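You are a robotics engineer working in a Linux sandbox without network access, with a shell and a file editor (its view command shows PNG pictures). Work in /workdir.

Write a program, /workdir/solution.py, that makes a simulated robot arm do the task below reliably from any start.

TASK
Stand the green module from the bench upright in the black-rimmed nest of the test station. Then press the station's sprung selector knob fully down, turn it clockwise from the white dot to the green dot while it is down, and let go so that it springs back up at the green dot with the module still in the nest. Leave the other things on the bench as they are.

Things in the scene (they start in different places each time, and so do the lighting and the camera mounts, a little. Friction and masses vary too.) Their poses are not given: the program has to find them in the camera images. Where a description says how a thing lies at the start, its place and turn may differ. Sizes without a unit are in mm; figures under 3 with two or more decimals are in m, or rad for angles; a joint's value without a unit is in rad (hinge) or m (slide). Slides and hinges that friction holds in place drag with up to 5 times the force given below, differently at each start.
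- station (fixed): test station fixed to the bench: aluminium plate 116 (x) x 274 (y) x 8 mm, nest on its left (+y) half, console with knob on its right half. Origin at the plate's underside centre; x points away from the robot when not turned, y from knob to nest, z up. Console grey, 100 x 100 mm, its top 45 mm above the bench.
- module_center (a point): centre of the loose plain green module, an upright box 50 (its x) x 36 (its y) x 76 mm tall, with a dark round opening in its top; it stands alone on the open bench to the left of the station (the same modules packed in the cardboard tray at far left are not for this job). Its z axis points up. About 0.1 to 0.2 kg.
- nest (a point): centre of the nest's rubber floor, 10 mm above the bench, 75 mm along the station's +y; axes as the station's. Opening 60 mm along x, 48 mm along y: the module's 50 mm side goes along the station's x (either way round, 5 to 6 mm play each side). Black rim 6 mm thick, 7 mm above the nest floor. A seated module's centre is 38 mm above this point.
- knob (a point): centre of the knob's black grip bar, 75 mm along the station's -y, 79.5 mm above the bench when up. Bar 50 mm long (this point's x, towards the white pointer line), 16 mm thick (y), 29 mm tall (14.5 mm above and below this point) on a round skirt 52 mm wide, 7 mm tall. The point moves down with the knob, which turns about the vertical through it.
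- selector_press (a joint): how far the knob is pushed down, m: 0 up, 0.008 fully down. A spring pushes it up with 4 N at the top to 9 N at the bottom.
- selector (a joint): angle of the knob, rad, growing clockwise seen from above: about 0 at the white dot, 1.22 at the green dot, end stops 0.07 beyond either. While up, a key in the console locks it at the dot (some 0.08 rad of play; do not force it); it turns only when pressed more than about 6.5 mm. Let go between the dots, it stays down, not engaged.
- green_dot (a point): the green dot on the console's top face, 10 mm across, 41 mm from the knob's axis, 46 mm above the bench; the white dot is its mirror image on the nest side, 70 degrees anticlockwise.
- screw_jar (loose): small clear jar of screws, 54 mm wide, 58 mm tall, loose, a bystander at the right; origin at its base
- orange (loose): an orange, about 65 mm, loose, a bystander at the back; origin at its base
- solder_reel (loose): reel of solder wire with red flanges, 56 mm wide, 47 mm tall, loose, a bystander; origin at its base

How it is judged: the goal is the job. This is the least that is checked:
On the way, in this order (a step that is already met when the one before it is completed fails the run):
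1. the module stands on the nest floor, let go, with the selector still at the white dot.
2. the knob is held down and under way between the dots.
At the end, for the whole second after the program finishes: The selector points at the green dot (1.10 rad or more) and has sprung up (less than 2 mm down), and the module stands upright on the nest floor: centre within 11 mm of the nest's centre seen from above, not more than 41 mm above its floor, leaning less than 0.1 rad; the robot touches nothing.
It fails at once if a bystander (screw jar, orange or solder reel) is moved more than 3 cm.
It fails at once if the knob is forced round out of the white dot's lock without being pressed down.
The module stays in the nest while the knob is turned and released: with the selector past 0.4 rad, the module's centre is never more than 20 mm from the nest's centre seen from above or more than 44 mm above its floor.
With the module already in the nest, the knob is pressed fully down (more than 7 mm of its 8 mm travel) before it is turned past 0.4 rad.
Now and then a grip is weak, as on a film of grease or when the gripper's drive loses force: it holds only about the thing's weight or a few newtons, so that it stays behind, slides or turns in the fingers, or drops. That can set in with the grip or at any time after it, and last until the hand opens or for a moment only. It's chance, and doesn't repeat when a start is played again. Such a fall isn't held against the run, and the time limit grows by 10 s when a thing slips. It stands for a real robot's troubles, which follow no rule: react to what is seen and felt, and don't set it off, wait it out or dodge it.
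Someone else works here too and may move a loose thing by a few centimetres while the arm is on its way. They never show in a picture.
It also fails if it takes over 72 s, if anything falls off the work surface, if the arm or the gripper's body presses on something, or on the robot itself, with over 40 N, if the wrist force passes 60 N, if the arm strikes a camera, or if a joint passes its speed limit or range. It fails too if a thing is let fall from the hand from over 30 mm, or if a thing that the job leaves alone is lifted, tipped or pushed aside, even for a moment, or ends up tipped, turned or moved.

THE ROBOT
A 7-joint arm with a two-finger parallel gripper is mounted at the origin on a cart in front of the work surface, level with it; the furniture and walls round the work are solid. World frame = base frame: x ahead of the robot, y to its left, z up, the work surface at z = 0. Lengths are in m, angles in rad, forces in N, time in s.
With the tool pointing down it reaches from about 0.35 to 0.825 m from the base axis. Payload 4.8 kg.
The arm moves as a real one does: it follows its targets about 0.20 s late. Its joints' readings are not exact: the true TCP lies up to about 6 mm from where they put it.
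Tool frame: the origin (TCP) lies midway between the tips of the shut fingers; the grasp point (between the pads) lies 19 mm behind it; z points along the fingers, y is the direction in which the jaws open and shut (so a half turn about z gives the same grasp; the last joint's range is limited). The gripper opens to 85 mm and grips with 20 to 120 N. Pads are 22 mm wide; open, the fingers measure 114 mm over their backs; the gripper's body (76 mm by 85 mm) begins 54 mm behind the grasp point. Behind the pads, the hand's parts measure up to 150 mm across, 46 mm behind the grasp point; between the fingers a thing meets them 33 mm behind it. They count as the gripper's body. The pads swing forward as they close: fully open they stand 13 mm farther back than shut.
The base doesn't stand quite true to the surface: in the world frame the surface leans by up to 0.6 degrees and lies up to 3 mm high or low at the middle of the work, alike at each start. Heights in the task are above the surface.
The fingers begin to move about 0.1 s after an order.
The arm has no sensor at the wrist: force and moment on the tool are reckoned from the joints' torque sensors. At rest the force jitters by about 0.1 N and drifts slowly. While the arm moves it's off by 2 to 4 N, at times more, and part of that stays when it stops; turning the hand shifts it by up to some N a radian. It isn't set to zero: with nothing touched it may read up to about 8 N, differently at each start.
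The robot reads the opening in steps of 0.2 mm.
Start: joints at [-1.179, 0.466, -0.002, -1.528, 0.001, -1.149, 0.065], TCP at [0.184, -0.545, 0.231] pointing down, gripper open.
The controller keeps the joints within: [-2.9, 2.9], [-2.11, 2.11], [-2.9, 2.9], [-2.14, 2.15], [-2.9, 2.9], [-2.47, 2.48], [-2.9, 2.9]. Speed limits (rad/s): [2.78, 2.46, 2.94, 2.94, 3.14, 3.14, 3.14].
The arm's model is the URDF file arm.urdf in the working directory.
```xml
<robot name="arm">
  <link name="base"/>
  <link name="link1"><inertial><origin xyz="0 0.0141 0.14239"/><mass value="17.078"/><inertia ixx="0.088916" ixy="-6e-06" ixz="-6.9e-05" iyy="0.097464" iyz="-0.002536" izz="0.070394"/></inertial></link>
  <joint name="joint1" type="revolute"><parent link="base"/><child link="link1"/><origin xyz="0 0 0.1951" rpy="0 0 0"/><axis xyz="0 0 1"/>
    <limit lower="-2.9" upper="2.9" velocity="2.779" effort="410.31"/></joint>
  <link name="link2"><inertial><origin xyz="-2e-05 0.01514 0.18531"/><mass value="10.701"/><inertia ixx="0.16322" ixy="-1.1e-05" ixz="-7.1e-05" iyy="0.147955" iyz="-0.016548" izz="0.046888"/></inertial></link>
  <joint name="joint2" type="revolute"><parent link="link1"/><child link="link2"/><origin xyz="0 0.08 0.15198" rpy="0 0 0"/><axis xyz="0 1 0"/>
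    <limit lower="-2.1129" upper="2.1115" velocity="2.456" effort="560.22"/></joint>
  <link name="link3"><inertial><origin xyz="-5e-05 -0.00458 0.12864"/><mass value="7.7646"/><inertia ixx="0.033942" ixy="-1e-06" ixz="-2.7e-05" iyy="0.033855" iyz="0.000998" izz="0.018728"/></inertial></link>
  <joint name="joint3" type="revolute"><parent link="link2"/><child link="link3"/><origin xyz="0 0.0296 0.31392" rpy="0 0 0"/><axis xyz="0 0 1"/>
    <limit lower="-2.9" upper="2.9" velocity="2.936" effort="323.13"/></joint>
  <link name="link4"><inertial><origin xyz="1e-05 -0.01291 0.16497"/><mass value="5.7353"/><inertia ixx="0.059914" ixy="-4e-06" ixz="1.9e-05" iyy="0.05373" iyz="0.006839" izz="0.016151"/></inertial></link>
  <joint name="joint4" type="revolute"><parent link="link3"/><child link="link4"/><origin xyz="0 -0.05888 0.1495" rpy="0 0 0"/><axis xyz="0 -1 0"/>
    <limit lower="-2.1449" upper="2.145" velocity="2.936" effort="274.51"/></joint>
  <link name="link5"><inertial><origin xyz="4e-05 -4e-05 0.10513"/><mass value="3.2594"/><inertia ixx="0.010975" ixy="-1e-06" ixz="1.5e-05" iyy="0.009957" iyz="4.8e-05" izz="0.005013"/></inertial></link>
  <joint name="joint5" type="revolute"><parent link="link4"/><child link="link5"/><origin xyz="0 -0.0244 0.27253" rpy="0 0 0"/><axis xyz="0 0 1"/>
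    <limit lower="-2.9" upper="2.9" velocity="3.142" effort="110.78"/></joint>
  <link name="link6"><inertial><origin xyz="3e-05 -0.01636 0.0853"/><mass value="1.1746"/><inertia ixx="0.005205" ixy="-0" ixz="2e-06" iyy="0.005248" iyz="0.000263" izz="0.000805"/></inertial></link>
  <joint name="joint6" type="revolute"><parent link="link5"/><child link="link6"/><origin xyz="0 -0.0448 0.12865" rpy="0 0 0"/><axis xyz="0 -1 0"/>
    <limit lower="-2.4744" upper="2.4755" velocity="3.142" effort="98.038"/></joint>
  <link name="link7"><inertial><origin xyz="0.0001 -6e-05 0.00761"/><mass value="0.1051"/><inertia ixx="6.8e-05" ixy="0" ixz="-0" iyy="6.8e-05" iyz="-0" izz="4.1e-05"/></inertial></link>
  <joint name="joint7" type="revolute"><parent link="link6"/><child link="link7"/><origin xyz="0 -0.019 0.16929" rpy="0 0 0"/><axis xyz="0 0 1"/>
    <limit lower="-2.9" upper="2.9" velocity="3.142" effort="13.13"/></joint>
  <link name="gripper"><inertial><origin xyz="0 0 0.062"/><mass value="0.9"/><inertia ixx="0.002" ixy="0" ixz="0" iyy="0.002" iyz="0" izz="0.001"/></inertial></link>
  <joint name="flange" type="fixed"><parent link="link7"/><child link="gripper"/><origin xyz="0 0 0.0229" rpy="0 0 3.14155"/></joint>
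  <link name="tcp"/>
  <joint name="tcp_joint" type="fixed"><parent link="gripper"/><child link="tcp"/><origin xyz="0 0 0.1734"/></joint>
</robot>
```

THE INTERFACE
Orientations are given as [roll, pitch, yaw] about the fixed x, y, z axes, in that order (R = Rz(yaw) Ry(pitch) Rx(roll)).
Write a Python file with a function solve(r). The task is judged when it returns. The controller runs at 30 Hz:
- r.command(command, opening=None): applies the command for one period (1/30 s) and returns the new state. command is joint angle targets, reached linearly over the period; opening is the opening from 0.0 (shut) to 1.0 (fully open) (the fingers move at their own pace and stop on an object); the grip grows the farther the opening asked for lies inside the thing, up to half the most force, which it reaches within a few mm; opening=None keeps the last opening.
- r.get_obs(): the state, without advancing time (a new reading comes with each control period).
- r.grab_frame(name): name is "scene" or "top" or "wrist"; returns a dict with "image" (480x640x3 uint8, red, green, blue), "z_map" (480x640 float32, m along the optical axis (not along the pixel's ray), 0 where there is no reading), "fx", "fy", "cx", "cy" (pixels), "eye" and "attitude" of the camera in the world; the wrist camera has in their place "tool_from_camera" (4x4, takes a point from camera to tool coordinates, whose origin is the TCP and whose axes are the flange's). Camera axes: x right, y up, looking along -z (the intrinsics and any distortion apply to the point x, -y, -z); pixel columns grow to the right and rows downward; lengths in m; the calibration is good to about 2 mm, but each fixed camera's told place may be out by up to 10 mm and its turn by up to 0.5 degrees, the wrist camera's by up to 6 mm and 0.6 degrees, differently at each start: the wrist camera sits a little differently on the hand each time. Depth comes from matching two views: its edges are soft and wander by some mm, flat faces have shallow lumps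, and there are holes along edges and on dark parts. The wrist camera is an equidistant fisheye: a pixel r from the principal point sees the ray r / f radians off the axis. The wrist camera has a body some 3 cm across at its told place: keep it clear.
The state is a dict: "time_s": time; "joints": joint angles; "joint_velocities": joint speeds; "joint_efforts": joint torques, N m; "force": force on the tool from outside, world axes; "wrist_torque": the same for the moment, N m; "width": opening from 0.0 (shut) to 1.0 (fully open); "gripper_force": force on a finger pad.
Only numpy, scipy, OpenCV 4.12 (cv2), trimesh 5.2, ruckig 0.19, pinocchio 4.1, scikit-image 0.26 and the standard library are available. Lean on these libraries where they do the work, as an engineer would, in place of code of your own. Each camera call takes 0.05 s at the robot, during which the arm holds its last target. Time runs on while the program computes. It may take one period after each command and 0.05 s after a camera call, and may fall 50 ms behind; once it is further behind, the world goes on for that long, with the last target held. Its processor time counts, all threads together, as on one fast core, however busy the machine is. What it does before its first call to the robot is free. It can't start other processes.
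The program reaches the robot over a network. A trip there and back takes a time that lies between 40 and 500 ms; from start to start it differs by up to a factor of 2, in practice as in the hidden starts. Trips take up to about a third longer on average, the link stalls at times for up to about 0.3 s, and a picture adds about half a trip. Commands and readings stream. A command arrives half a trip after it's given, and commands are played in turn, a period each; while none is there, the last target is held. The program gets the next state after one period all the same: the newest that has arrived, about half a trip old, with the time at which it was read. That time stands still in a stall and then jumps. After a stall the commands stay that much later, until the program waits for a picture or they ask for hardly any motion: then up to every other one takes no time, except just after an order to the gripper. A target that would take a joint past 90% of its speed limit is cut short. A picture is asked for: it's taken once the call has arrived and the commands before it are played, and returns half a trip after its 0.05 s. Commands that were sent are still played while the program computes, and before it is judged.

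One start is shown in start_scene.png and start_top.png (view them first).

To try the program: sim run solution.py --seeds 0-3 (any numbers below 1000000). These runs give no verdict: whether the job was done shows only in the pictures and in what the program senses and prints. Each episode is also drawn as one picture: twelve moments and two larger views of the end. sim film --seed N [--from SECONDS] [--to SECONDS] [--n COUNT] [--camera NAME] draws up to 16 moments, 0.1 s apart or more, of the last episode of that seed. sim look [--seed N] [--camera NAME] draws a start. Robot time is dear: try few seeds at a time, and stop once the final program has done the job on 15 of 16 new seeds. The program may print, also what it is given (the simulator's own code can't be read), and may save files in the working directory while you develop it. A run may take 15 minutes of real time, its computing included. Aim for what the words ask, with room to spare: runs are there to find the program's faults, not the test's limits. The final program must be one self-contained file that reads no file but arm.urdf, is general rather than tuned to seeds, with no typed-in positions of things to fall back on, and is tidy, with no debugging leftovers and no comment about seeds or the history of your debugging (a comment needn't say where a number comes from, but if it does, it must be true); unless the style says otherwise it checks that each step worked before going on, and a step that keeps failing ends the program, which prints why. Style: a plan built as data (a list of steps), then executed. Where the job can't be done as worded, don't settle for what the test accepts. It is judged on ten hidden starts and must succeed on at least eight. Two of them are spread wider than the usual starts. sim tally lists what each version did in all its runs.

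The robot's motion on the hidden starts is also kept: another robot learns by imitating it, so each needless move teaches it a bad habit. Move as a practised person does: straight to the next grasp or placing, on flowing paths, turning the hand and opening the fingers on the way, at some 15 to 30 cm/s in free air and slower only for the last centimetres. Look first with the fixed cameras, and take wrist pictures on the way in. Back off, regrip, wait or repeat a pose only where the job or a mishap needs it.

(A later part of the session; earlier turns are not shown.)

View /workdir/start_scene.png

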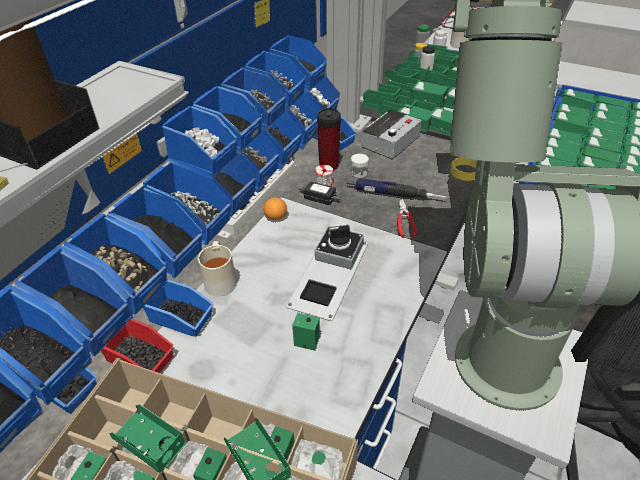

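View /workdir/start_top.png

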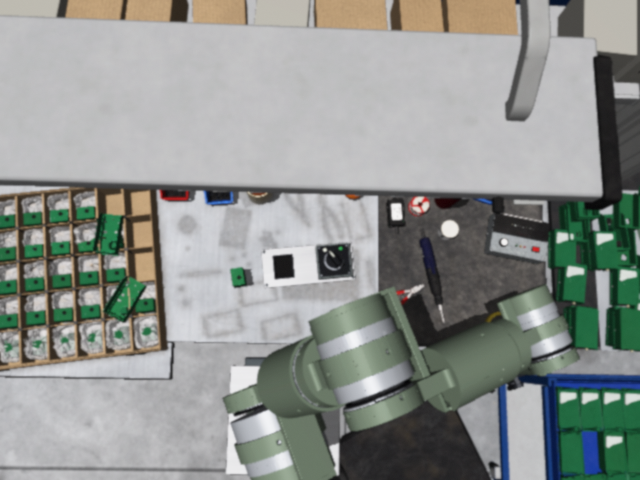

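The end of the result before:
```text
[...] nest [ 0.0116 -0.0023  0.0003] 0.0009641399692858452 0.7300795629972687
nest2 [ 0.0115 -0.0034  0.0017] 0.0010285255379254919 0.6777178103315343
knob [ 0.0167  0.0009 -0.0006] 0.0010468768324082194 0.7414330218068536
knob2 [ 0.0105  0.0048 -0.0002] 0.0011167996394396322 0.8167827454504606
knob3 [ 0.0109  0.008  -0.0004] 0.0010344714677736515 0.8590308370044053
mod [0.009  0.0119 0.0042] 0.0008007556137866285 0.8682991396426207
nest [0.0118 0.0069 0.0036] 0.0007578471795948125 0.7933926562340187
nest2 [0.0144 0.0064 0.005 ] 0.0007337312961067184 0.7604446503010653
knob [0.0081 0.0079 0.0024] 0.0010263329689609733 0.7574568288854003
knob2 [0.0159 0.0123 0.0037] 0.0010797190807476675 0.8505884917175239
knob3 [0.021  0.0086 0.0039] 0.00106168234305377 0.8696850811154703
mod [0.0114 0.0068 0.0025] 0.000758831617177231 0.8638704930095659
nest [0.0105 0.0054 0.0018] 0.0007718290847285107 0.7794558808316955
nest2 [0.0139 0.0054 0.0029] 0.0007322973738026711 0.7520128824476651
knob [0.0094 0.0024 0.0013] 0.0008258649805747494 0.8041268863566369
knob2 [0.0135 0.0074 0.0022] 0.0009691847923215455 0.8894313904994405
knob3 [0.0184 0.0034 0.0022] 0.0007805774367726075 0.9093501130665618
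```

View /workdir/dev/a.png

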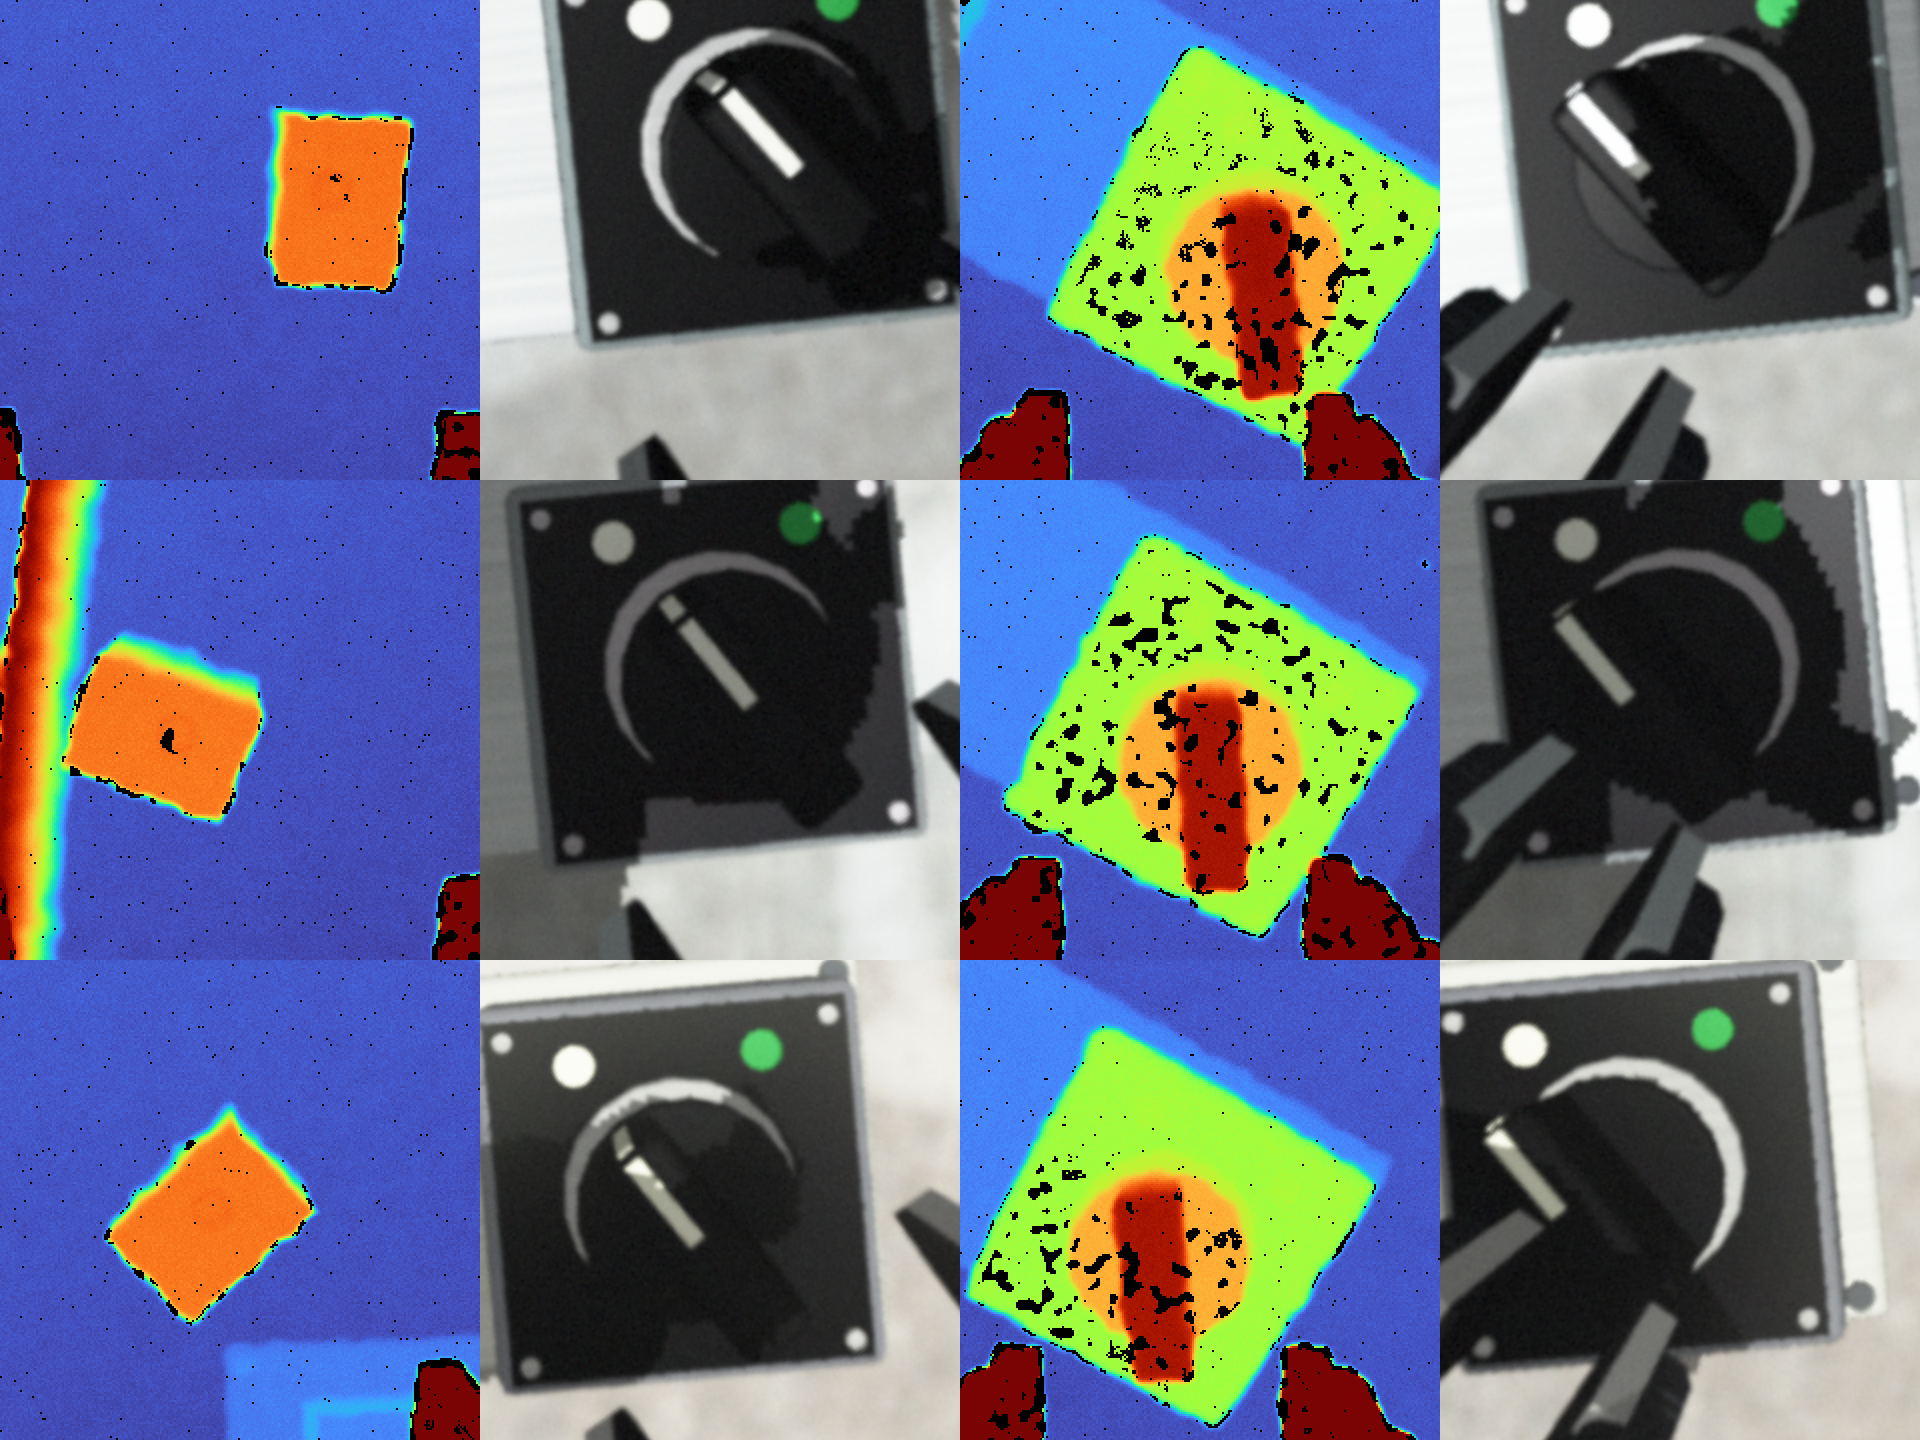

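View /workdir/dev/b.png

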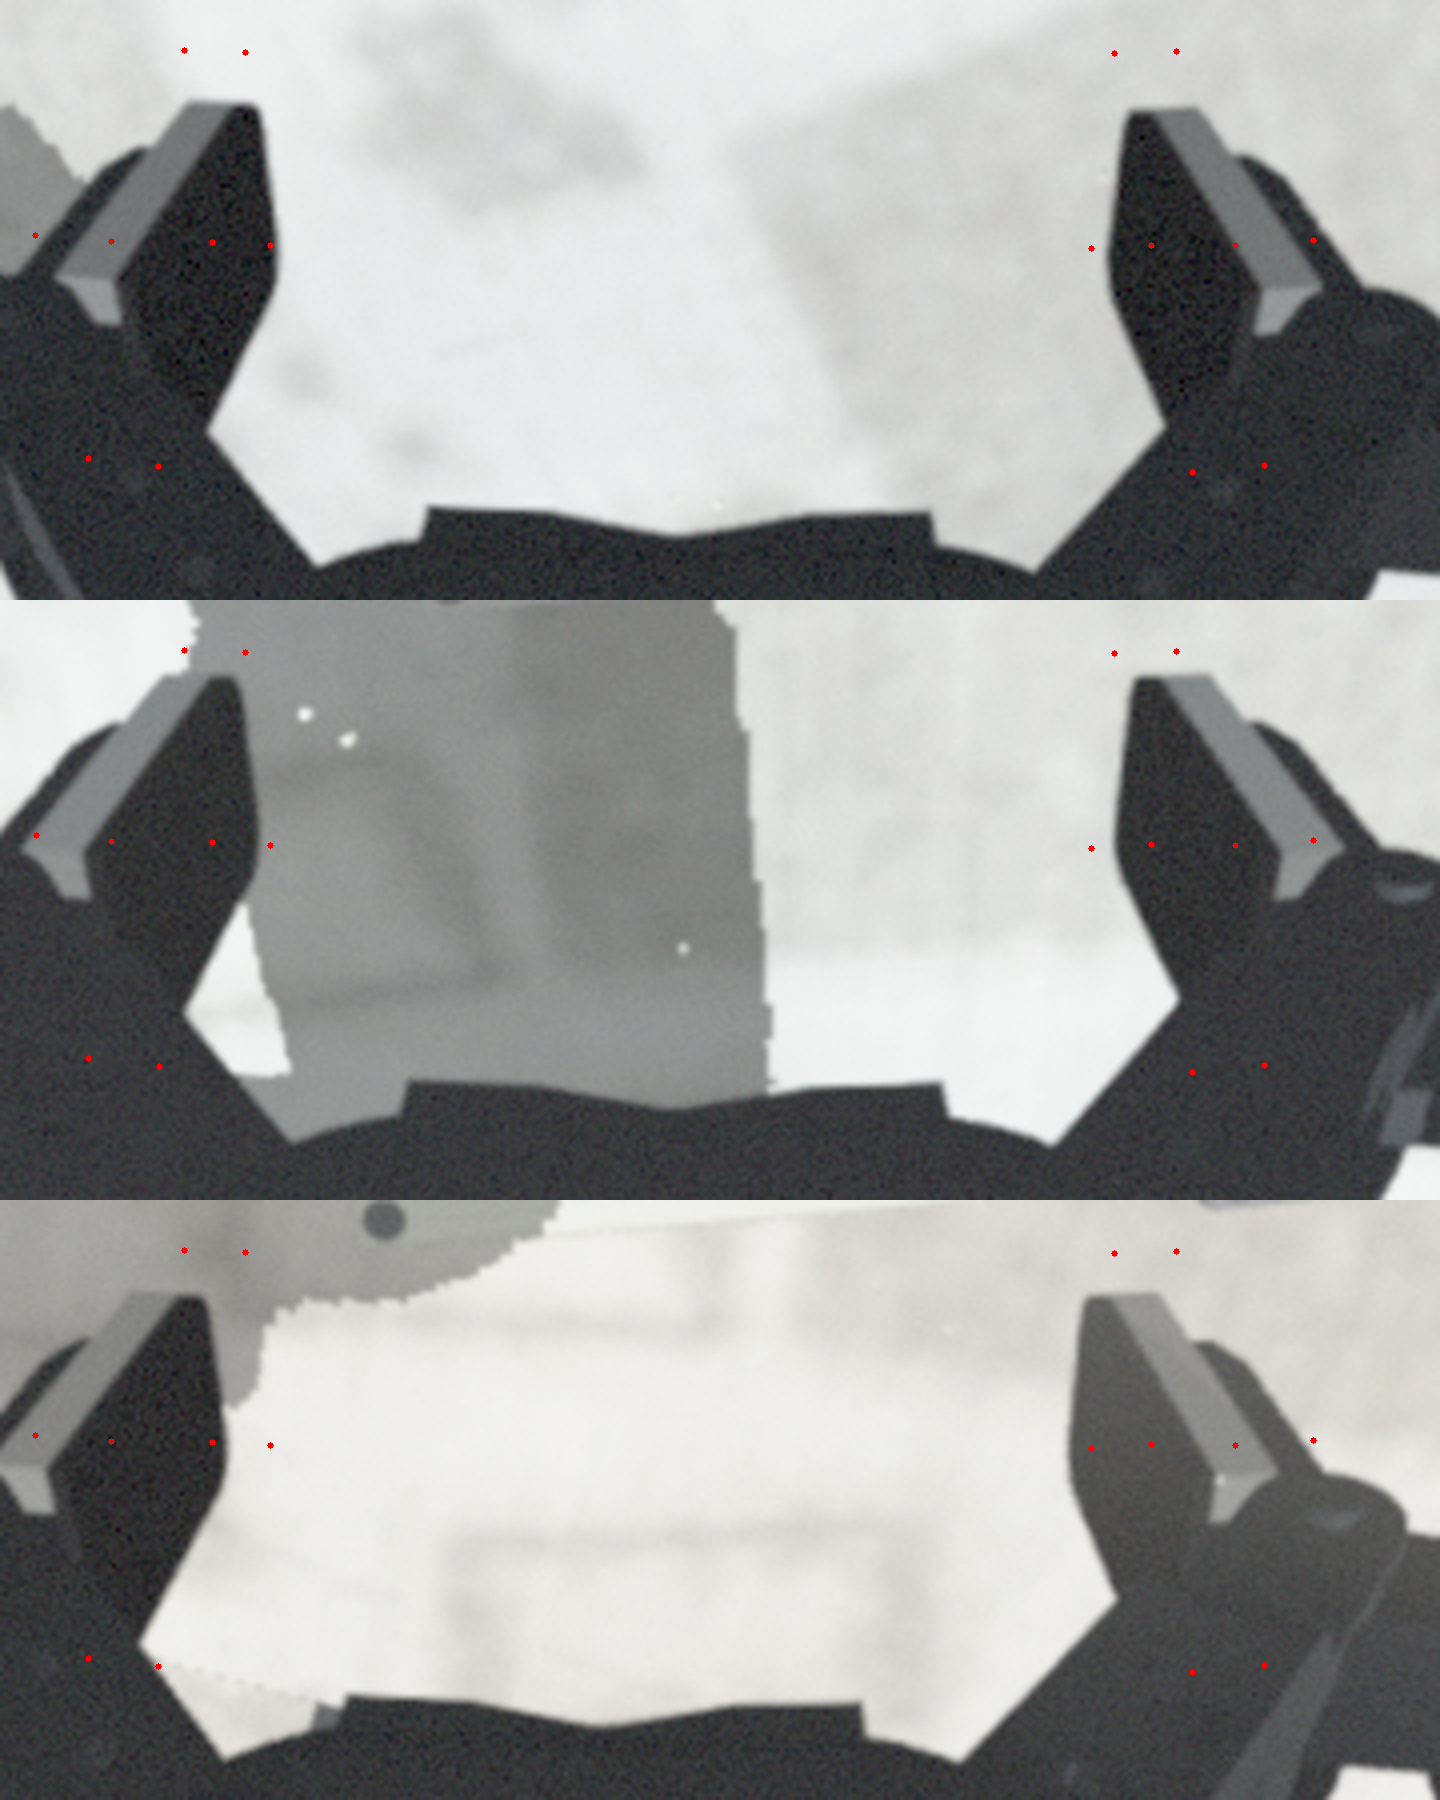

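```bash
cd /workdir; cat > dev/part1.py <<'E'
"""Stand the green module in the test station's nest, then press and turn the selector.

The fixed cameras give the layout and wrist pictures on the way in give the last
millimetres. The job is the list PLAN at the end of the file. Units: m, rad, N, s.
"""
from collections import Counter, namedtuple
from itertools import product

import cv2
import numpy as np
import pinocchio as pin
from scipy import ndimage
from scipy.optimize import least_squares

cv2.setNumThreads(1)

MODULE = np.array([0.050, 0.036, 0.076])
NEST = np.array([0.0, 0.075, 0.010])      # centre of the nest's floor, station frame
SKIRT = np.array([0.0, -0.075, 0.065])    # top of the knob's skirt when up, station frame
PLATE_TOP, RIM_TOP, PANEL_TOP, BAR_TOP = 0.008, 0.017, 0.046, 0.094
BAR_THICKNESS = 0.016
KNOB_TRAVEL = 0.008
DOT_ANGLE = 0.61                          # white dot at +, green dot at -, from the station's x
DOT_RADIUS = 0.041

DT = 1 / 30
MAX_OPENING = 0.085
UP = np.array([0.0, 0.0, 1.0])


class StepFailed(Exception):
    """A step's check did not hold."""


def require(condition, problem):
    if not condition:
        raise StepFailed(problem)


# ---------------------------------------------------------------- geometry

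def transform(position=(0, 0, 0), rotvec=(0, 0, 0)):
    return pin.SE3(pin.exp3(np.array(rotvec, float)), np.array(position, float)).homogeneous


def apply(pose, points):
    return np.asarray(points) @ pose[:3, :3].T + pose[:3, 3]


def to_local(pose, points):
    return (np.asarray(points) - pose[:3, 3]) @ pose[:3, :3]


def yaw_of(pose):
    return np.arctan2(pose[1, 0], pose[0, 0])


def wrap(angle, period=2 * np.pi):
    return (angle + period / 2) % period - period / 2


def span(reach, step):
    return np.arange(-round(reach / step), round(reach / step) + 1) * step


def fit_plane(points, tolerance, max_lean):
    """Largest plane leaning less than max_lean: (centre, upward normal, inlier mask)."""
    require(len(points) > 30, "too few depth readings")
    rng = np.random.default_rng(0)
    sample = points[rng.integers(len(points), size=600)]
    a, b, c = sample.reshape(3, -1, 3)
    normals = np.cross(b - a, c - a)
    normals /= np.linalg.norm(normals, axis=1, keepdims=True) + 1e-12
    votes = (abs(sample @ normals.T - (a * normals).sum(1)) < tolerance).sum(0)
    best = np.argmax(votes * (abs(normals[:, 2]) > np.cos(max_lean)))
    centre, normal = a[best], normals[best]
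    for _ in range(3):
        inliers = abs((points - centre) @ normal) < tolerance
        centre = points[inliers].mean(0)
        normal = np.linalg.eigh(np.cov(points[inliers].T))[1][:, 0]
    return centre, normal * np.sign(normal[2]), inliers


# ---------------------------------------------------------------- pictures

class View:
    """One picture with its camera's pose, and a point cloud of every other pixel."""

    def __init__(self, frame, pose):
        self.pose = pose
        self.fisheye = "tool_from_camera" in frame
        self.focal = np.array([frame["fx"], frame["fy"]])
        self.centre = np.array([frame["cx"], frame["cy"]])
        red, green, blue = cv2.split(frame["image"].astype(np.float32))
        self.brightness = cv2.GaussianBlur(green, (0, 0), 0.7)
        self.green = (green > 1.3 * red + 4) & (green > 1.1 * blue + 2)
        self.depth = frame["z_map"]
        rows, columns = 2 * np.array(np.nonzero(self.depth[::2, ::2]))
        self.pixels = rows, columns
        self.points = pose[:3, 3] + self.rays(np.c_[columns, rows]) * self.depth[self.pixels][:, None]

    def rays(self, pixels):
        """World directions of pixels, scaled to unit depth."""
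        xy = (pixels - self.centre) / self.focal
        if self.fisheye:
            angle = np.hypot(xy[..., :1], xy[..., 1:]) + 1e-9
            xy = xy * (np.tan(angle) / angle)
        return (xy * [1, -1]) @ self.pose[:3, :2].T - self.pose[:3, 2]

    def project(self, points):
        local = to_local(self.pose, points) * [1, -1, -1]
        xy, depth = local[..., :2], local[..., 2:]
        if self.fisheye:
            radius = np.hypot(xy[..., :1], xy[..., 1:]) + 1e-9
            return xy * (np.arctan2(radius, depth) / radius) * self.focal + self.centre
        return xy / depth * self.focal + self.centre

    def bench(self, near, radius):
        """Pose of the bench's surface under the point `near`."""
        points = self.points[::5]
        close = np.linalg.norm(points[:, :2] - near[:2], axis=1) < radius
        centre, normal, _ = fit_plane(points[close & (abs(points[:, 2]) < 0.04)],
                                      0.002 if self.fisheye else 0.006, 0.04)
        height = centre[2] - (near[:2] - centre[:2]) @ normal[:2] / normal[2]
        return transform([*near[:2], height], np.cross(UP, normal))


def sample(image, pixels):
    """Bilinear image values, NaN outside the picture."""
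    return ndimage.map_coordinates(image, [pixels[..., 1], pixels[..., 0]], order=1, cval=np.nan)


def grow(mask, pixels):
    return cv2.dilate(mask.astype(np.uint8), np.ones((2 * pixels + 1,) * 2, np.uint8)) > 0


def clusters(view, chosen, min_area):
    """Split the chosen cloud points into things that stand apart; yields index arrays."""
    index = np.flatnonzero(chosen)
    if len(index) == 0:
        return
    xy = view.points[index, :2]
    cells = tuple(((xy - xy.min(0)) / 0.008).astype(int).T)
    grid = np.zeros(np.max(cells, axis=1) + 1, bool)
    grid[cells] = True
    labels = ndimage.label(grid, np.ones((3, 3)))[0][cells]
    areas = np.bincount(labels, (2 * view.depth[view.pixels][index] / view.focal[0]) ** 2)
    for label in np.flatnonzero(areas > min_area):
        yield index[labels == label]


# An outline is an array of [point, direction towards the brighter side] pairs.

def line_edge(start, end, bright_side, count):
    points = np.linspace(start, end, count)
    return np.stack([points, np.broadcast_to(bright_side, points.shape)], 1)


def circle_edge(centre, radius, bright_inside, count):
    angles = np.linspace(0, 2 * np.pi, count, endpoint=False)
    outward = np.c_[np.cos(angles), np.sin(angles), np.zeros(count)]
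    return np.stack([centre + radius * outward, -outward if bright_inside else outward], 1)


def fit_outline(view, image, outline, guesses, shifts, spread):
    """Lay an outline on an image's edges: (pose, mask of the points that found an edge).

    Every guessed pose is tried with every shift, and the best is refined. `spread`
    is how far the refinement may be expected to move it along and about each axis.
    """
    points, bright = outline[:, 0], outline[:, 1]

    def in_picture(pose):
        pixels = view.project(apply(pose, points))
        across = view.project(apply(pose, points + 1e-4 * bright)) - pixels
        return pixels, across / np.linalg.norm(across, axis=1, keepdims=True)

    def best_shift(guess):
        across = 2 * in_picture(guess)[1]
        pixels = view.project(apply(guess, points) + shifts[:, None])
        light, dark = sample(image, pixels + across), sample(image, pixels - across)
        scores = np.nansum(np.clip((light - dark) / (light + dark + 10), -0.3, 0.3), axis=1)
        return scores.max(), transform(shifts[scores.argmax()]) @ guess

    start = max(map(best_shift, guesses), key=lambda found: found[0])[1]

    def moved(change):
        return start @ transform(*(change * spread).reshape(2, 3))

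    change = np.zeros(6)
    for reach in (5, 3):
        pixels, across = in_picture(moved(change))
        offsets = span(reach, 0.25)
        profiles = sample(image, pixels[:, None] + offsets[:, None] * across[:, None])
        slopes = np.nan_to_num(profiles[:, 6:] - profiles[:, :-6])
        edges = pixels + offsets[3:-3][slopes.argmax(1), None] * across
        seen = (slopes.max(1) > 8) & np.isfinite(profiles).all(1)

        def misses(change):
            return ((view.project(apply(moved(change), points)) - edges) * across).sum(1)

        change = least_squares(lambda x: np.r_[np.arctan(2 * misses(x)[seen]), x], change,
                               method="lm", ftol=1e-3).x
    return moved(change), seen & (abs(misses(change)) < 1)


def pad_outline():
    """Edges of the two fully open finger pads, tool frame."""
    edges = []
    for side in (1, -1):
        face, backing, tip = 0.0425 * side, 0.0457 * side, -0.013
        edges += [line_edge([0.009, face, tip], [-0.008, face, tip], [0, -side, 0], 8),
                  line_edge([-0.011, face, -0.019], [-0.011, face, -0.036], [0, -side, 0], 8),
                  line_edge([0.011, backing, -0.016], [0.011, backing, -0.046], [0, side, 0], 8),
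                  line_edge([0.011, 0.0435 * side, tip], [0.011, 0.045 * side, tip], [1, 0, 0], 4)]
    return np.concatenate(edges)


def calibrate_wrist(frame):
    """The wrist camera's true mount, from where it sees the fully open pads."""
    told = np.array(frame["tool_from_camera"])
    view = View(frame, told)
    shifts = np.array(list(product(span(0.009, 0.0012), span(0.009, 0.0012), span(0.008, 0.002))))
    pads, found = fit_outline(view, view.brightness, pad_outline(), [np.eye(4)], shifts,
                              [0.003, 0.003, 0.003, 0.001, 0.001, 0.005])
    require(found.mean() > 0.5, "the finger pads were not recognised in the wrist picture")
    return np.linalg.inv(pads) @ told


def station_outline(eye):
    """The station's high-contrast edges as seen from `eye`, both in the station frame."""
    panel = np.array([*SKIRT[:2], PANEL_TOP])
    rim = np.array([0.036, 0.030, 0.0])
    edges = []
    for outward in np.array([[1, 0, 0], [-1, 0, 0], [0, 1, 0], [0, -1, 0]]):
        along = np.cross(UP, outward)
        middle = NEST + outward * rim
        middle[2] = PLATE_TOP if (eye - middle) @ outward > 0 else RIM_TOP
        edges.append(line_edge(middle - 0.9 * along * rim, middle + 0.9 * along * rim, outward, 14))
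        middle = panel + 0.047 * outward
        edges.append(line_edge(middle - 0.035 * along, middle + 0.035 * along, outward, 6))
    for angle in (DOT_ANGLE, -DOT_ANGLE):
        dot = panel + DOT_RADIUS * np.array([np.cos(angle), np.sin(angle), 0])
        edges.append(circle_edge(dot, 0.0052, True, 12))
    for x, y in product((-0.041, 0.041), repeat=2):
        edges.append(circle_edge(panel + [x, y, 0], 0.0027, True, 6))
    return np.concatenate(edges)


def fit_station(view, guess, reach, turn):
    """Station pose within `reach` and `turn` of a guess, and how many edge points agree."""
    level = view.bench(guess[:3, 3], 0.22)
    guesses = [level @ transform(rotvec=(yaw_of(guess) + extra) * UP) for extra in span(turn, 0.03)]
    shifts = np.array(list(product(span(reach, 0.002), span(reach, 0.002), [0])))
    hidden = np.zeros_like(view.green)
    hidden[view.pixels] = view.points[:, 2] > level[2, 3] + SKIRT[2]
    hidden |= cv2.morphologyEx(view.green.astype(np.uint8), cv2.MORPH_OPEN, np.ones((31, 31))) > 0
    image = np.where(grow(hidden, 2), np.nan, view.brightness)
    outline = station_outline(to_local(guess, view.pose[:3, 3]))
    pose, found = fit_outline(view, image, outline, guesses, shifts,
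                              [0.005, 0.005, 0.001, 0.004, 0.004, 0.03])
    return pose, found.sum()


def work_area(view):
    """Heights of the cloud points above the bench, and which lie in the arm's reach ahead."""
    heights = to_local(view.bench(np.array([0.5, 0.0]), 0.3), view.points)[:, 2]
    x, y = view.points[:, :2].T
    return heights, (x > 0.3) & (np.hypot(x, y) < 0.825)


def find_station(view):
    """Search a fixed camera's picture for a console-sized thing with a dark nest beside it."""
    heights, in_reach = work_area(view)
    square = np.array([[x, y, 0] for x, y in product((-1, 0, 1), repeat=2) if x or y])
    candidates = []
    for index in clusters(view, in_reach & (heights > 0.03) & (heights < 0.11), 0.003):
        top = view.points[index[heights[index] > SKIRT[2]]]
        if len(top) == 0 or np.ptp(view.points[index, :2], axis=0).max() > 0.25:
            continue
        foot = [*np.median(top[:, :2], axis=0), np.mean(view.points[index, 2] - heights[index])]
        poses = [transform(foot, yaw * UP) @ transform([0, -SKIRT[1], 0]) for yaw in span(np.pi, 0.04)]
        nest, plate = (sample(view.brightness, view.project([apply(pose, NEST + size * square)
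                                                             for pose in poses]))
                       for size in (0.022, 0.046))
        contrast = np.nan_to_num(np.log((plate + 10) / (nest + 10)).mean(1))
        candidates.append((contrast.max(), poses[contrast.argmax()]))
    for _, guess in sorted(candidates, key=lambda found: -found[0])[:3]:
        pose, support = fit_station(view, guess, 0.018, 0.12)
        if support > 60:
            return pose
    raise StepFailed("the station was not found")


def find_module(view, near):
    """Rough pose of the upright green box on open bench nearest to `near`, by its silhouette."""
    heights, in_reach = work_area(view)
    places = []
    for index in clusters(view, in_reach & view.green[view.pixels] & (heights < 0.13), 0.0008):
        place = np.median(view.points[index], axis=0)
        place[2] += MODULE[2] / 2 - np.median(heights[index])
        around = abs(np.linalg.norm(view.points[:, :2] - place[:2], axis=1) - 0.07) < 0.02
        if np.mean(heights[around] < 0.015) > 0.3:
            places.append(place)
    require(places, "the module was not found")
    place = min(places, key=lambda place: np.linalg.norm(place - near))

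    pixel = view.project(place)
    in_front = view.depth < -to_local(view.pose, place)[2] - 0.06
    evidence = np.where(in_front & ~view.green, 0, 2.0 * view.green - 1).astype(np.float32)
    patch = cv2.getRectSubPix(evidence, (101, 101), tuple(pixel))
    corners = np.array(list(product((-0.5, 0.5), repeat=3))) * MODULE
    matches = []
    for yaw in span(np.pi / 2, np.pi / 36):
        drawn = view.project(apply(transform(place, yaw * UP), corners)) - pixel + 35
        shape = np.zeros((71, 71), np.float32)
        cv2.fillConvexPoly(shape, cv2.convexHull(np.int32(drawn * 16)), 1.0, shift=4)
        _, score, _, at = cv2.minMaxLoc(cv2.matchTemplate(patch, shape, cv2.TM_CCORR))
        matches.append((score, yaw, at))
    _, yaw, at = max(matches)
    ray, eye = view.rays(pixel + at - 15), view.pose[:3, 3]
    return transform(eye + ray * (place[2] - eye[2]) / ray[2], yaw * UP)


def measure_module(view, near, reach):
    """The module's upper face in a wrist picture: (pose with x along it, length and width)."""
    close = np.linalg.norm(view.points[:, :2] - near[:2], axis=1) < reach
    things = [view.points[index] for index in clusters(view, close & view.green[view.pixels], 0.0007)]
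    require(things, "the module is not where it was expected")
    points = min(things, key=lambda points: np.linalg.norm(points[:, :2].mean(0) - near[:2]))
    centre, normal, on_face = fit_plane(points, 0.0015, 0.8)
    plane = transform(centre)
    plane[:3, :3] = pin.Quaternion.FromTwoVectors(UP, normal).matrix()
    middle, size, degrees = cv2.minAreaRect(np.float32(to_local(plane, points[on_face])[:, :2] * 1000))
    yaw = np.radians(degrees + 90 * (size[0] < size[1]))
    return plane @ transform(np.r_[middle, 0] / 1000, yaw * UP), np.sort(size)[::-1] / 1000


def measure_knob(view, station):
    """The knob's clockwise angle from the white dot and how far it is down, from a wrist picture."""
    points = to_local(station, view.points) - [*SKIRT[:2], 0]
    radius = np.hypot(points[:, 0], points[:, 1])
    bar = points[(radius < 0.03) & (abs(points[:, 2] - BAR_TOP) < 0.014)]
    panel = points[(abs(radius - 0.04) < 0.005) & (abs(points[:, 2] - PANEL_TOP) < 0.008)]
    require(min(len(bar), len(panel)) > 50, "the knob cannot be seen")
    top = np.median(bar[:, 2])
    x, y = np.linalg.eigh(np.cov(bar[abs(bar[:, 2] - top) < 0.003, :2].T))[1][:, 1]
    down = BAR_TOP - PANEL_TOP - (top - np.median(panel[:, 2]))
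    return DOT_ANGLE - wrap(np.arctan2(y, x), np.pi), down

E
cat > dev/t1.py <<'E'
import sys,glob,pickle,time;sys.path.insert(0,'dev')
from part1 import *
import part1
np.set_printoptions(precision=4,suppress=True,linewidth=200)
def fixed(f): return View(f,pin.SE3(pin.rpy.rpyToMatrix(np.array(f['attitude'])),np.array(f['eye'])).homogeneous)
for fn in sorted(glob.glob('dev/p0*')):
  for n in('scene','top'):
    try:
        t=time.process_time();v=fixed(pickle.load(open(fn,'rb'))[n]);S=find_station(v);M=find_module(v,S[:3,3]);print(n,S[:3,3],round(yaw_of(S),3),M[:3,3],round(yaw_of(M),2),round(time.process_time()-t,2),fit_station(v,S,.002,0)[1])
    except StepFailed as e: print(n,e)
ims=[]
for fn in sorted(glob.glob('dev/p1*')):
    F=pickle.load(open(fn,'rb'));S=find_station(fixed(F[0][1]));print('scene',apply(S,SKIRT),apply(S,NEST),yaw_of(S))
    for i in(6,2,1):
        t=time.process_time();X=calibrate_wrist(F[i][1]);D=X@np.linalg.inv(F[i][1]['tool_from_camera']);print('cal',D[:3,3],pin.log3(D[:3,:3]),time.process_time()-t)
    im=cv2.resize(F[1][1]['image'][280:400,130:510,::-1],None,fx=4,fy=4,interpolation=cv2.INTER_CUBIC)
    for u in View(F[1][1],X).project(pad_outline()[:,0]): cv2.circle(im,tuple(((u-[130,280]+.5)*4).astype(int)),2,(0,0,255),-1)
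    ims.append(im)
    for n,f,T in F[1:]:
        t=time.process_time();v=View(f,T@X)
        if n=='mod': M,s=measure_module(v,T[:3,3],.12);print(M[:3,3],yaw_of(M),M[:3,2],s,time.process_time()-t);continue
        P,k=fit_station(v,S,.024,.03);print(n,apply(P,SKIRT),apply(P,NEST),round(yaw_of(P),4),P[:2,2],k,round(v.bench(P[:3,3],.22)[2,3]-P[2,3],4),np.array(measure_knob(v,P)),round(time.process_time()-t,2))
cv2.imwrite('dev/a.png',np.vstack(ims))
E
OMP_NUM_THREADS=1 OPENBLAS_NUM_THREADS=1 python dev/t1.py
```

View /workdir/dev/a.png

```text
scene [ 0.5687 -0.0806 -0.0064] -0.267 [0.5171 0.2367 0.0334] 0.09 0.13 85
top the module was not found
scene [ 0.4531 -0.0077 -0.0126] 0.318 [0.5317 0.1615 0.0267] -0.61 0.16 102
top the module was not found
scene [ 0.5073 -0.0953  0.0032] 0.059 [0.4892 0.3262 0.0386] -1.4 0.11 97
top the module was not found
scene [ 0.5418 -0.1066 -0.0009] -0.34 [0.4738 0.1478 0.0391] 0.7 0.1 91
top the module was not found
scene [ 0.5481 -0.154   0.0574] [ 0.5897 -0.0094  0.0035] -0.2796461160421929
cal [ 0.0055 -0.0015  0.0008] [-0.     0.    -0.006] 0.03705890299999992
cal [ 0.0055 -0.0014  0.0007] [-0.      0.     -0.0051] 0.031989166999999874
cal [ 0.0054 -0.0014  0.0008] [-0.0001  0.     -0.0055] 0.031810428
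[0.542  0.2212 0.074 ] 0.24468441799683655 [-0.0183 -0.0034  0.9998] [0.0478 0.0345] 0.011024103000000007
nest [ 0.5587 -0.1652  0.0645] [ 0.6013 -0.0214  0.0093] -0.2829 [-0.0143  0.0055] 107 0.0003 [-0.0115 -0.    ] 0.05
nest2 [ 0.5589 -0.1646  0.0657] [ 0.6016 -0.021   0.0104] -0.2823 [-0.0168  0.0071] 84 0.0003 [-0.0603  0.0008] 0.05
knob [ 0.558  -0.1646  0.0638] [ 0.6004 -0.0209  0.0082] -0.2802 [-0.0163  0.009 ] 89 0.0009 [-0.0218 -0.0008] 0.05
knob2 [ 0.5574 -0.1661  0.0647] [ 0.5996 -0.0217  0.0111] -0.2809 [-0.012  -0.0058] 68 -0.001 [-0.0387 -0.0006] 0.05
knob3 [ 0.5557 -0.1657  0.0645] [ 0.5982 -0.0211  0.0115] -0.282 [-0.0141 -0.0096] 58 -0.0007 [-0.0132 -0.0007] 0.05
scene [ 0.5111 -0.1693  0.0692] [ 0.5029 -0.0202  0.0126] 0.0578011853038536
cal [ 0.0008 -0.0007  0.0042] [-0.0005  0.0001  0.0016] 0.03674666300000018
cal [ 0.0008 -0.0007  0.004 ] [-0.0001  0.      0.0004] 0.030954595999999945
cal [ 0.0008 -0.0007  0.0041] [-0.0001  0.      0.0009] 0.034209258999999825
[0.478  0.3502 0.0741] 1.4878118675330312 [-0.011  -0.0084  0.9999] [0.0491 0.0346] 0.009306920999999857
nest [ 0.5127 -0.1697  0.0627] [ 0.5042 -0.0197  0.0083] 0.0619 [-0.0134 -0.0053] 100 0.0011 [-0.0061  0.0001] 0.05
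nest2 [ 0.5132 -0.1699  0.0642] [ 0.5045 -0.02    0.0097] 0.0643 [-0.0169 -0.0044] 81 0.0009 [0.0602 0.0004] 0.05
knob [ 0.5116 -0.1697  0.0625] [ 0.5027 -0.0201  0.0072] 0.063 [-0.01    0.0012] 91 0.0017 [ 0.0358 -0.0006] 0.05
knob2 [ 0.5128 -0.1714  0.0638] [ 0.5044 -0.0215  0.0091] 0.0615 [-0.0146 -0.0028] 64 0.0015 [-0.0041 -0.0002] 0.05
knob3 [ 0.5114 -0.1727  0.0645] [ 0.5033 -0.0223  0.0111] 0.061 [-0.0207 -0.0119] 64 0.0002 [ 0.0117 -0.0004] 0.05
scene [ 0.4758 -0.0794  0.0525] [ 0.4295  0.0633 -0.0024] 0.31791044526321427
cal [0.0035 0.0037 0.0025] [-0.0001  0.      0.007 ] 0.034291249999999884
cal [0.0036 0.0037 0.0023] [-0.0001  0.      0.0044] 0.03234581900000011
cal [0.0036 0.0037 0.0022] [-0.0002  0.      0.0045] 0.03041696500000013
[0.5257 0.17   0.0744] 2.611584194186077 [-0.0113 -0.0068  0.9999] [0.0481 0.0349] 0.009721851000000115
nest [ 0.472  -0.0741  0.0638] [0.4259 0.0686 0.0088] 0.3176 [-0.0125 -0.0044] 102 0.0008 [0.0042 0.    ] 0.05
nest2 [ 0.4734 -0.0739  0.065 ] [0.4271 0.0686 0.0097] 0.3203 [-0.0163 -0.0033] 74 0.0008 [0.0065 0.0002] 0.05
knob [ 0.4716 -0.0742  0.0628] [0.4256 0.0682 0.0071] 0.3167 [-0.0123  0.0013] 90 0.0016 [ 0.0202 -0.0005] 0.05
knob2 [ 0.473  -0.076   0.0651] [0.4269 0.067  0.0107] 0.3167 [-0.0111 -0.0081] 70 -0.0002 [-0.0046 -0.0003] 0.05
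knob3 [ 0.4716 -0.0769  0.0647] [0.4258 0.0662 0.0106] 0.316 [-0.0144 -0.0107] 63 -0.0001 [ 0.0219 -0.0005] 0.05
```

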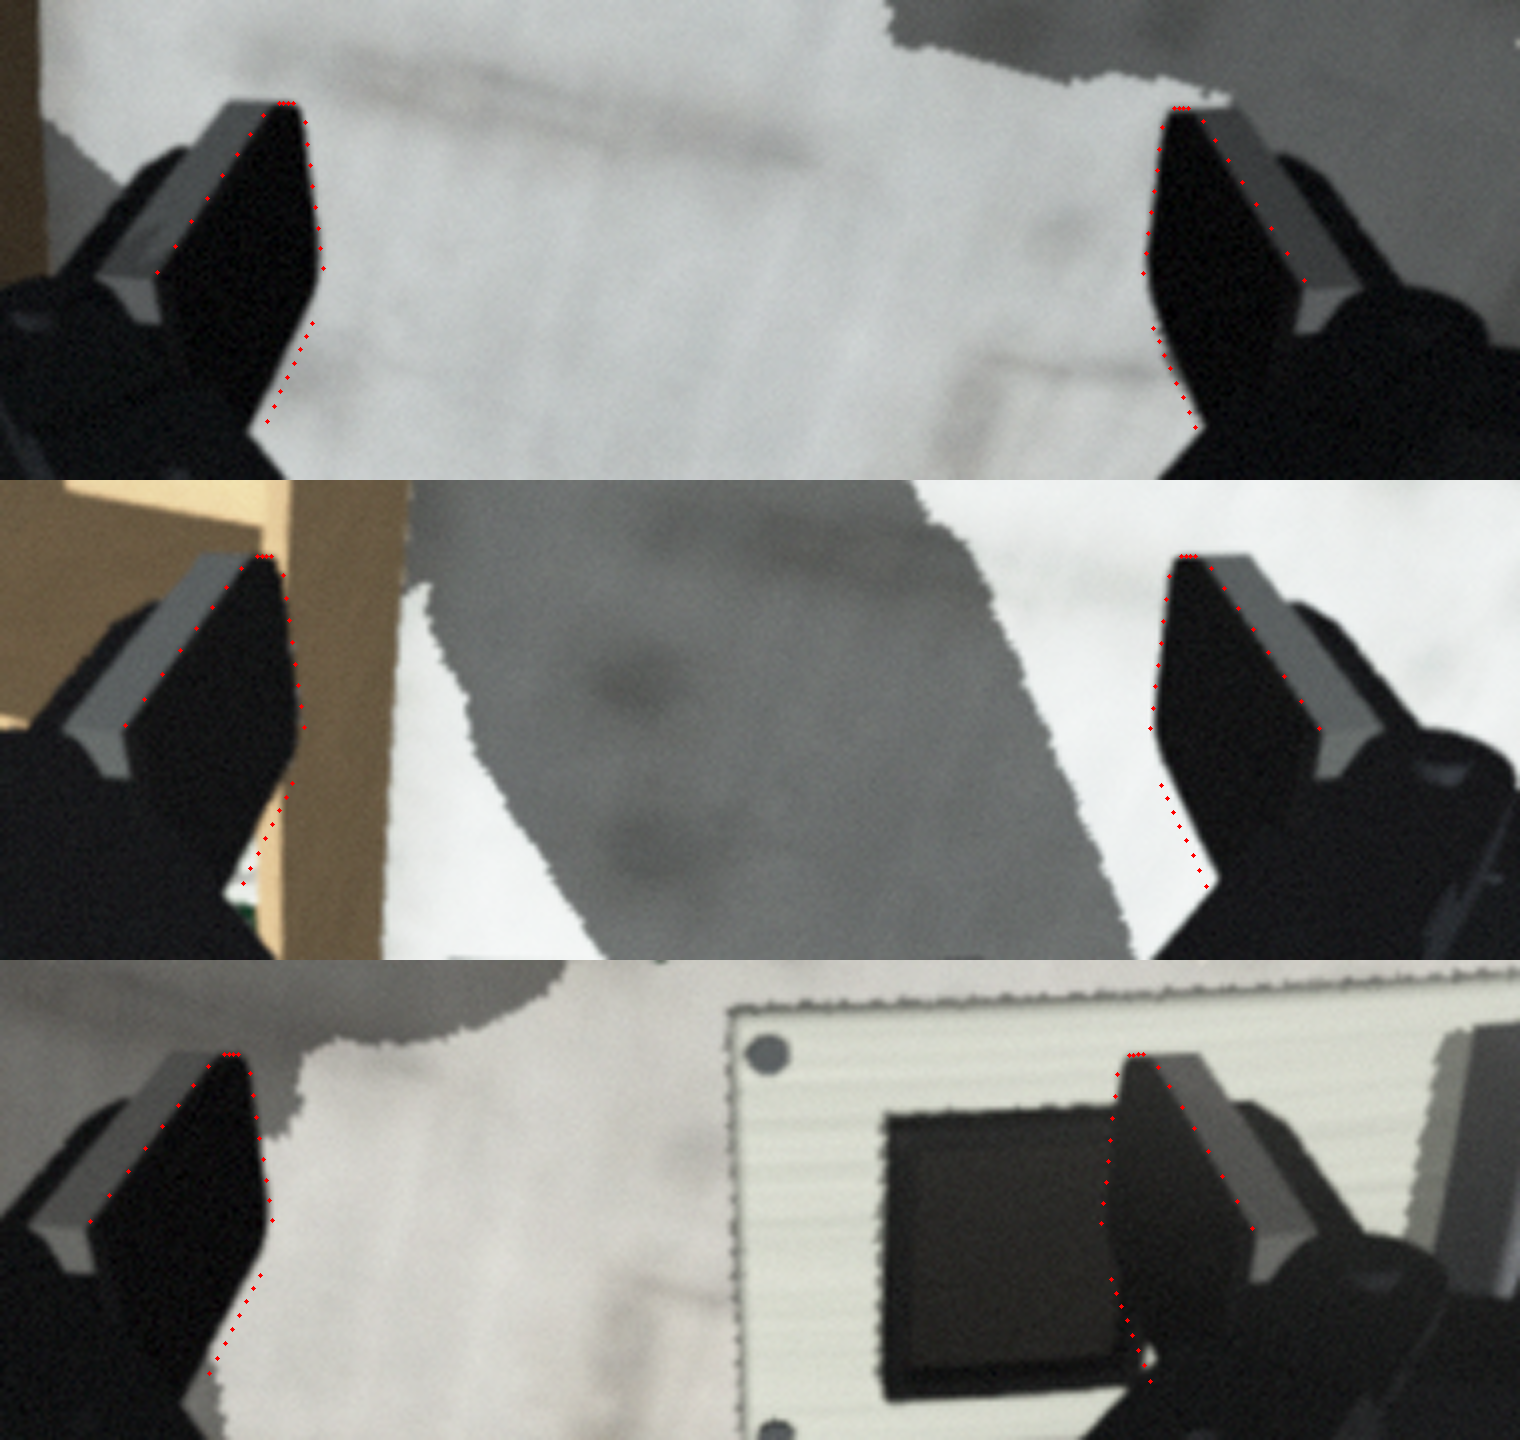

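```bash
cd /workdir; cat > dev/t2.py <<'E'
import sys,glob,pickle,time;sys.path.insert(0,'dev')
from part1 import *
import part1
np.set_printoptions(precision=2,suppress=True,linewidth=200)
def fixed(f): return View(f,pin.SE3(pin.rpy.rpyToMatrix(np.array(f['attitude'])),np.array(f['eye'])).homogeneous)
v=fixed(pickle.load(open(sorted(glob.glob('dev/p0*'))[0],'rb'))['top']);h,k=work_area(v)
for i in clusters(v,k&v.green[v.pixels]&(h<.13),.0002):
    p=np.median(v.points[i],0);a=abs(np.linalg.norm(v.points[:, :2] - p[:2], axis=1) - 0.07) < 0.02;print(p,len(i),np.mean(h[a]<.015))
D=[pickle.load(open(fn,'rb')) for fn in sorted(glob.glob('dev/p1*'))];SS=[find_station(fixed(F[0][1])) for F in D]
for hw,bk in product((.011,.0105,.010,.0095),(.0453,.0457,.0461)):
    def po():
        e=[]
        for side in (1, -1):
            face, backing, tip = 0.0425 * side, bk * side, -0.013
            e += [line_edge([0.008, face, tip], [-0.007, face, tip], [0, -side, 0], 8),line_edge([-hw, face, -0.019], [-hw, face, -0.036], [0, -side, 0], 8),line_edge([hw, backing, -0.016], [hw, backing, -0.046], [0, side, 0], 8),line_edge([hw, 0.0435 * side, tip], [hw, 0.045 * side, tip], [1, 0, 0], 4)]
        return np.concatenate(e)
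    part1.pad_outline=po;out=[]
    for F,S in zip(D,SS):
        X=calibrate_wrist(F[2][1]);A=[];b=[]
        V=View(F[2][1],X);o=po();px=V.project(o[:,0]);ac=V.project(o[:,0]+1e-4*o[:,1])-px;ac/=np.linalg.norm(ac,axis=1)[:,None];of=span(3,.1);pr=sample(V.brightness,px[:,None]+of[:,None]*ac[:,None]);ms=of[7:-7][(pr[:,14:]-pr[:,:-14]).argmax(1)]
        for n,f,T in F[4:]:
            P,_=fit_station(View(f,T@X),S,.024,0);A.append(np.c_[np.eye(2),T[:2,:2]]);b.append(apply(P,SKIRT)[:2])
        out+=[*np.linalg.lstsq(np.vstack(A),np.hstack(b))[0][2:]*1e3,abs(ms).mean()]
    print(hw,bk,np.array(out))
E
OMP_NUM_THREADS=1 python dev/t2.py
```

```text
[0.34 0.46 0.1 ] 296 0.037243947858473
[0.31 0.55 0.09] 37 0.0
[0.3  0.62 0.08] 14 0.0
[0.37 0.71 0.08] 47 0.0
[0.39 0.64 0.09] 62 0.0
[0.4  0.57 0.08] 58 0.0
[0.51 0.52 0.11] 271 0.15498154981549817
[0.48 0.65 0.09] 46 0.0
[0.53 0.23 0.07] 63 0.18767177071063998
[0.58 0.57 0.09] 21 0.08997429305912596
[ 0.59 -0.2   0.06] 6 0.12087186261558784
0.011 0.0453 [ 1.15  0.21  0.79  0.29 -1.55  1.11  1.06 -0.64  0.81]
0.011 0.0457 [ 1.27  0.16  1.02  1.32 -0.87  0.89  1.5  -0.52  0.85]
Traceback (most recent call last):
  File "/workdir/dev/t2.py", line 19, in <module>
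    X=calibrate_wrist(F[2][1]);A=[];b=[]
  File "/workdir/dev/part1.py", line 226, in calibrate_wrist
    require(found.mean() > 0.5, "the finger pads were not recognised in the wrist picture")
    ~~~~~~~^^^^^^^^^^^^^^^^^^^^^^^^^^^^^^^^^^^^^^^^^^^^^^^^^^^^^^^^^^^^^^^^^^^^^^^^^^^^^^^^
  File "/workdir/dev/part1.py", line 37, in require
    raise StepFailed(problem)
part1.StepFailed: the finger pads were not recognised in the wrist picture
```

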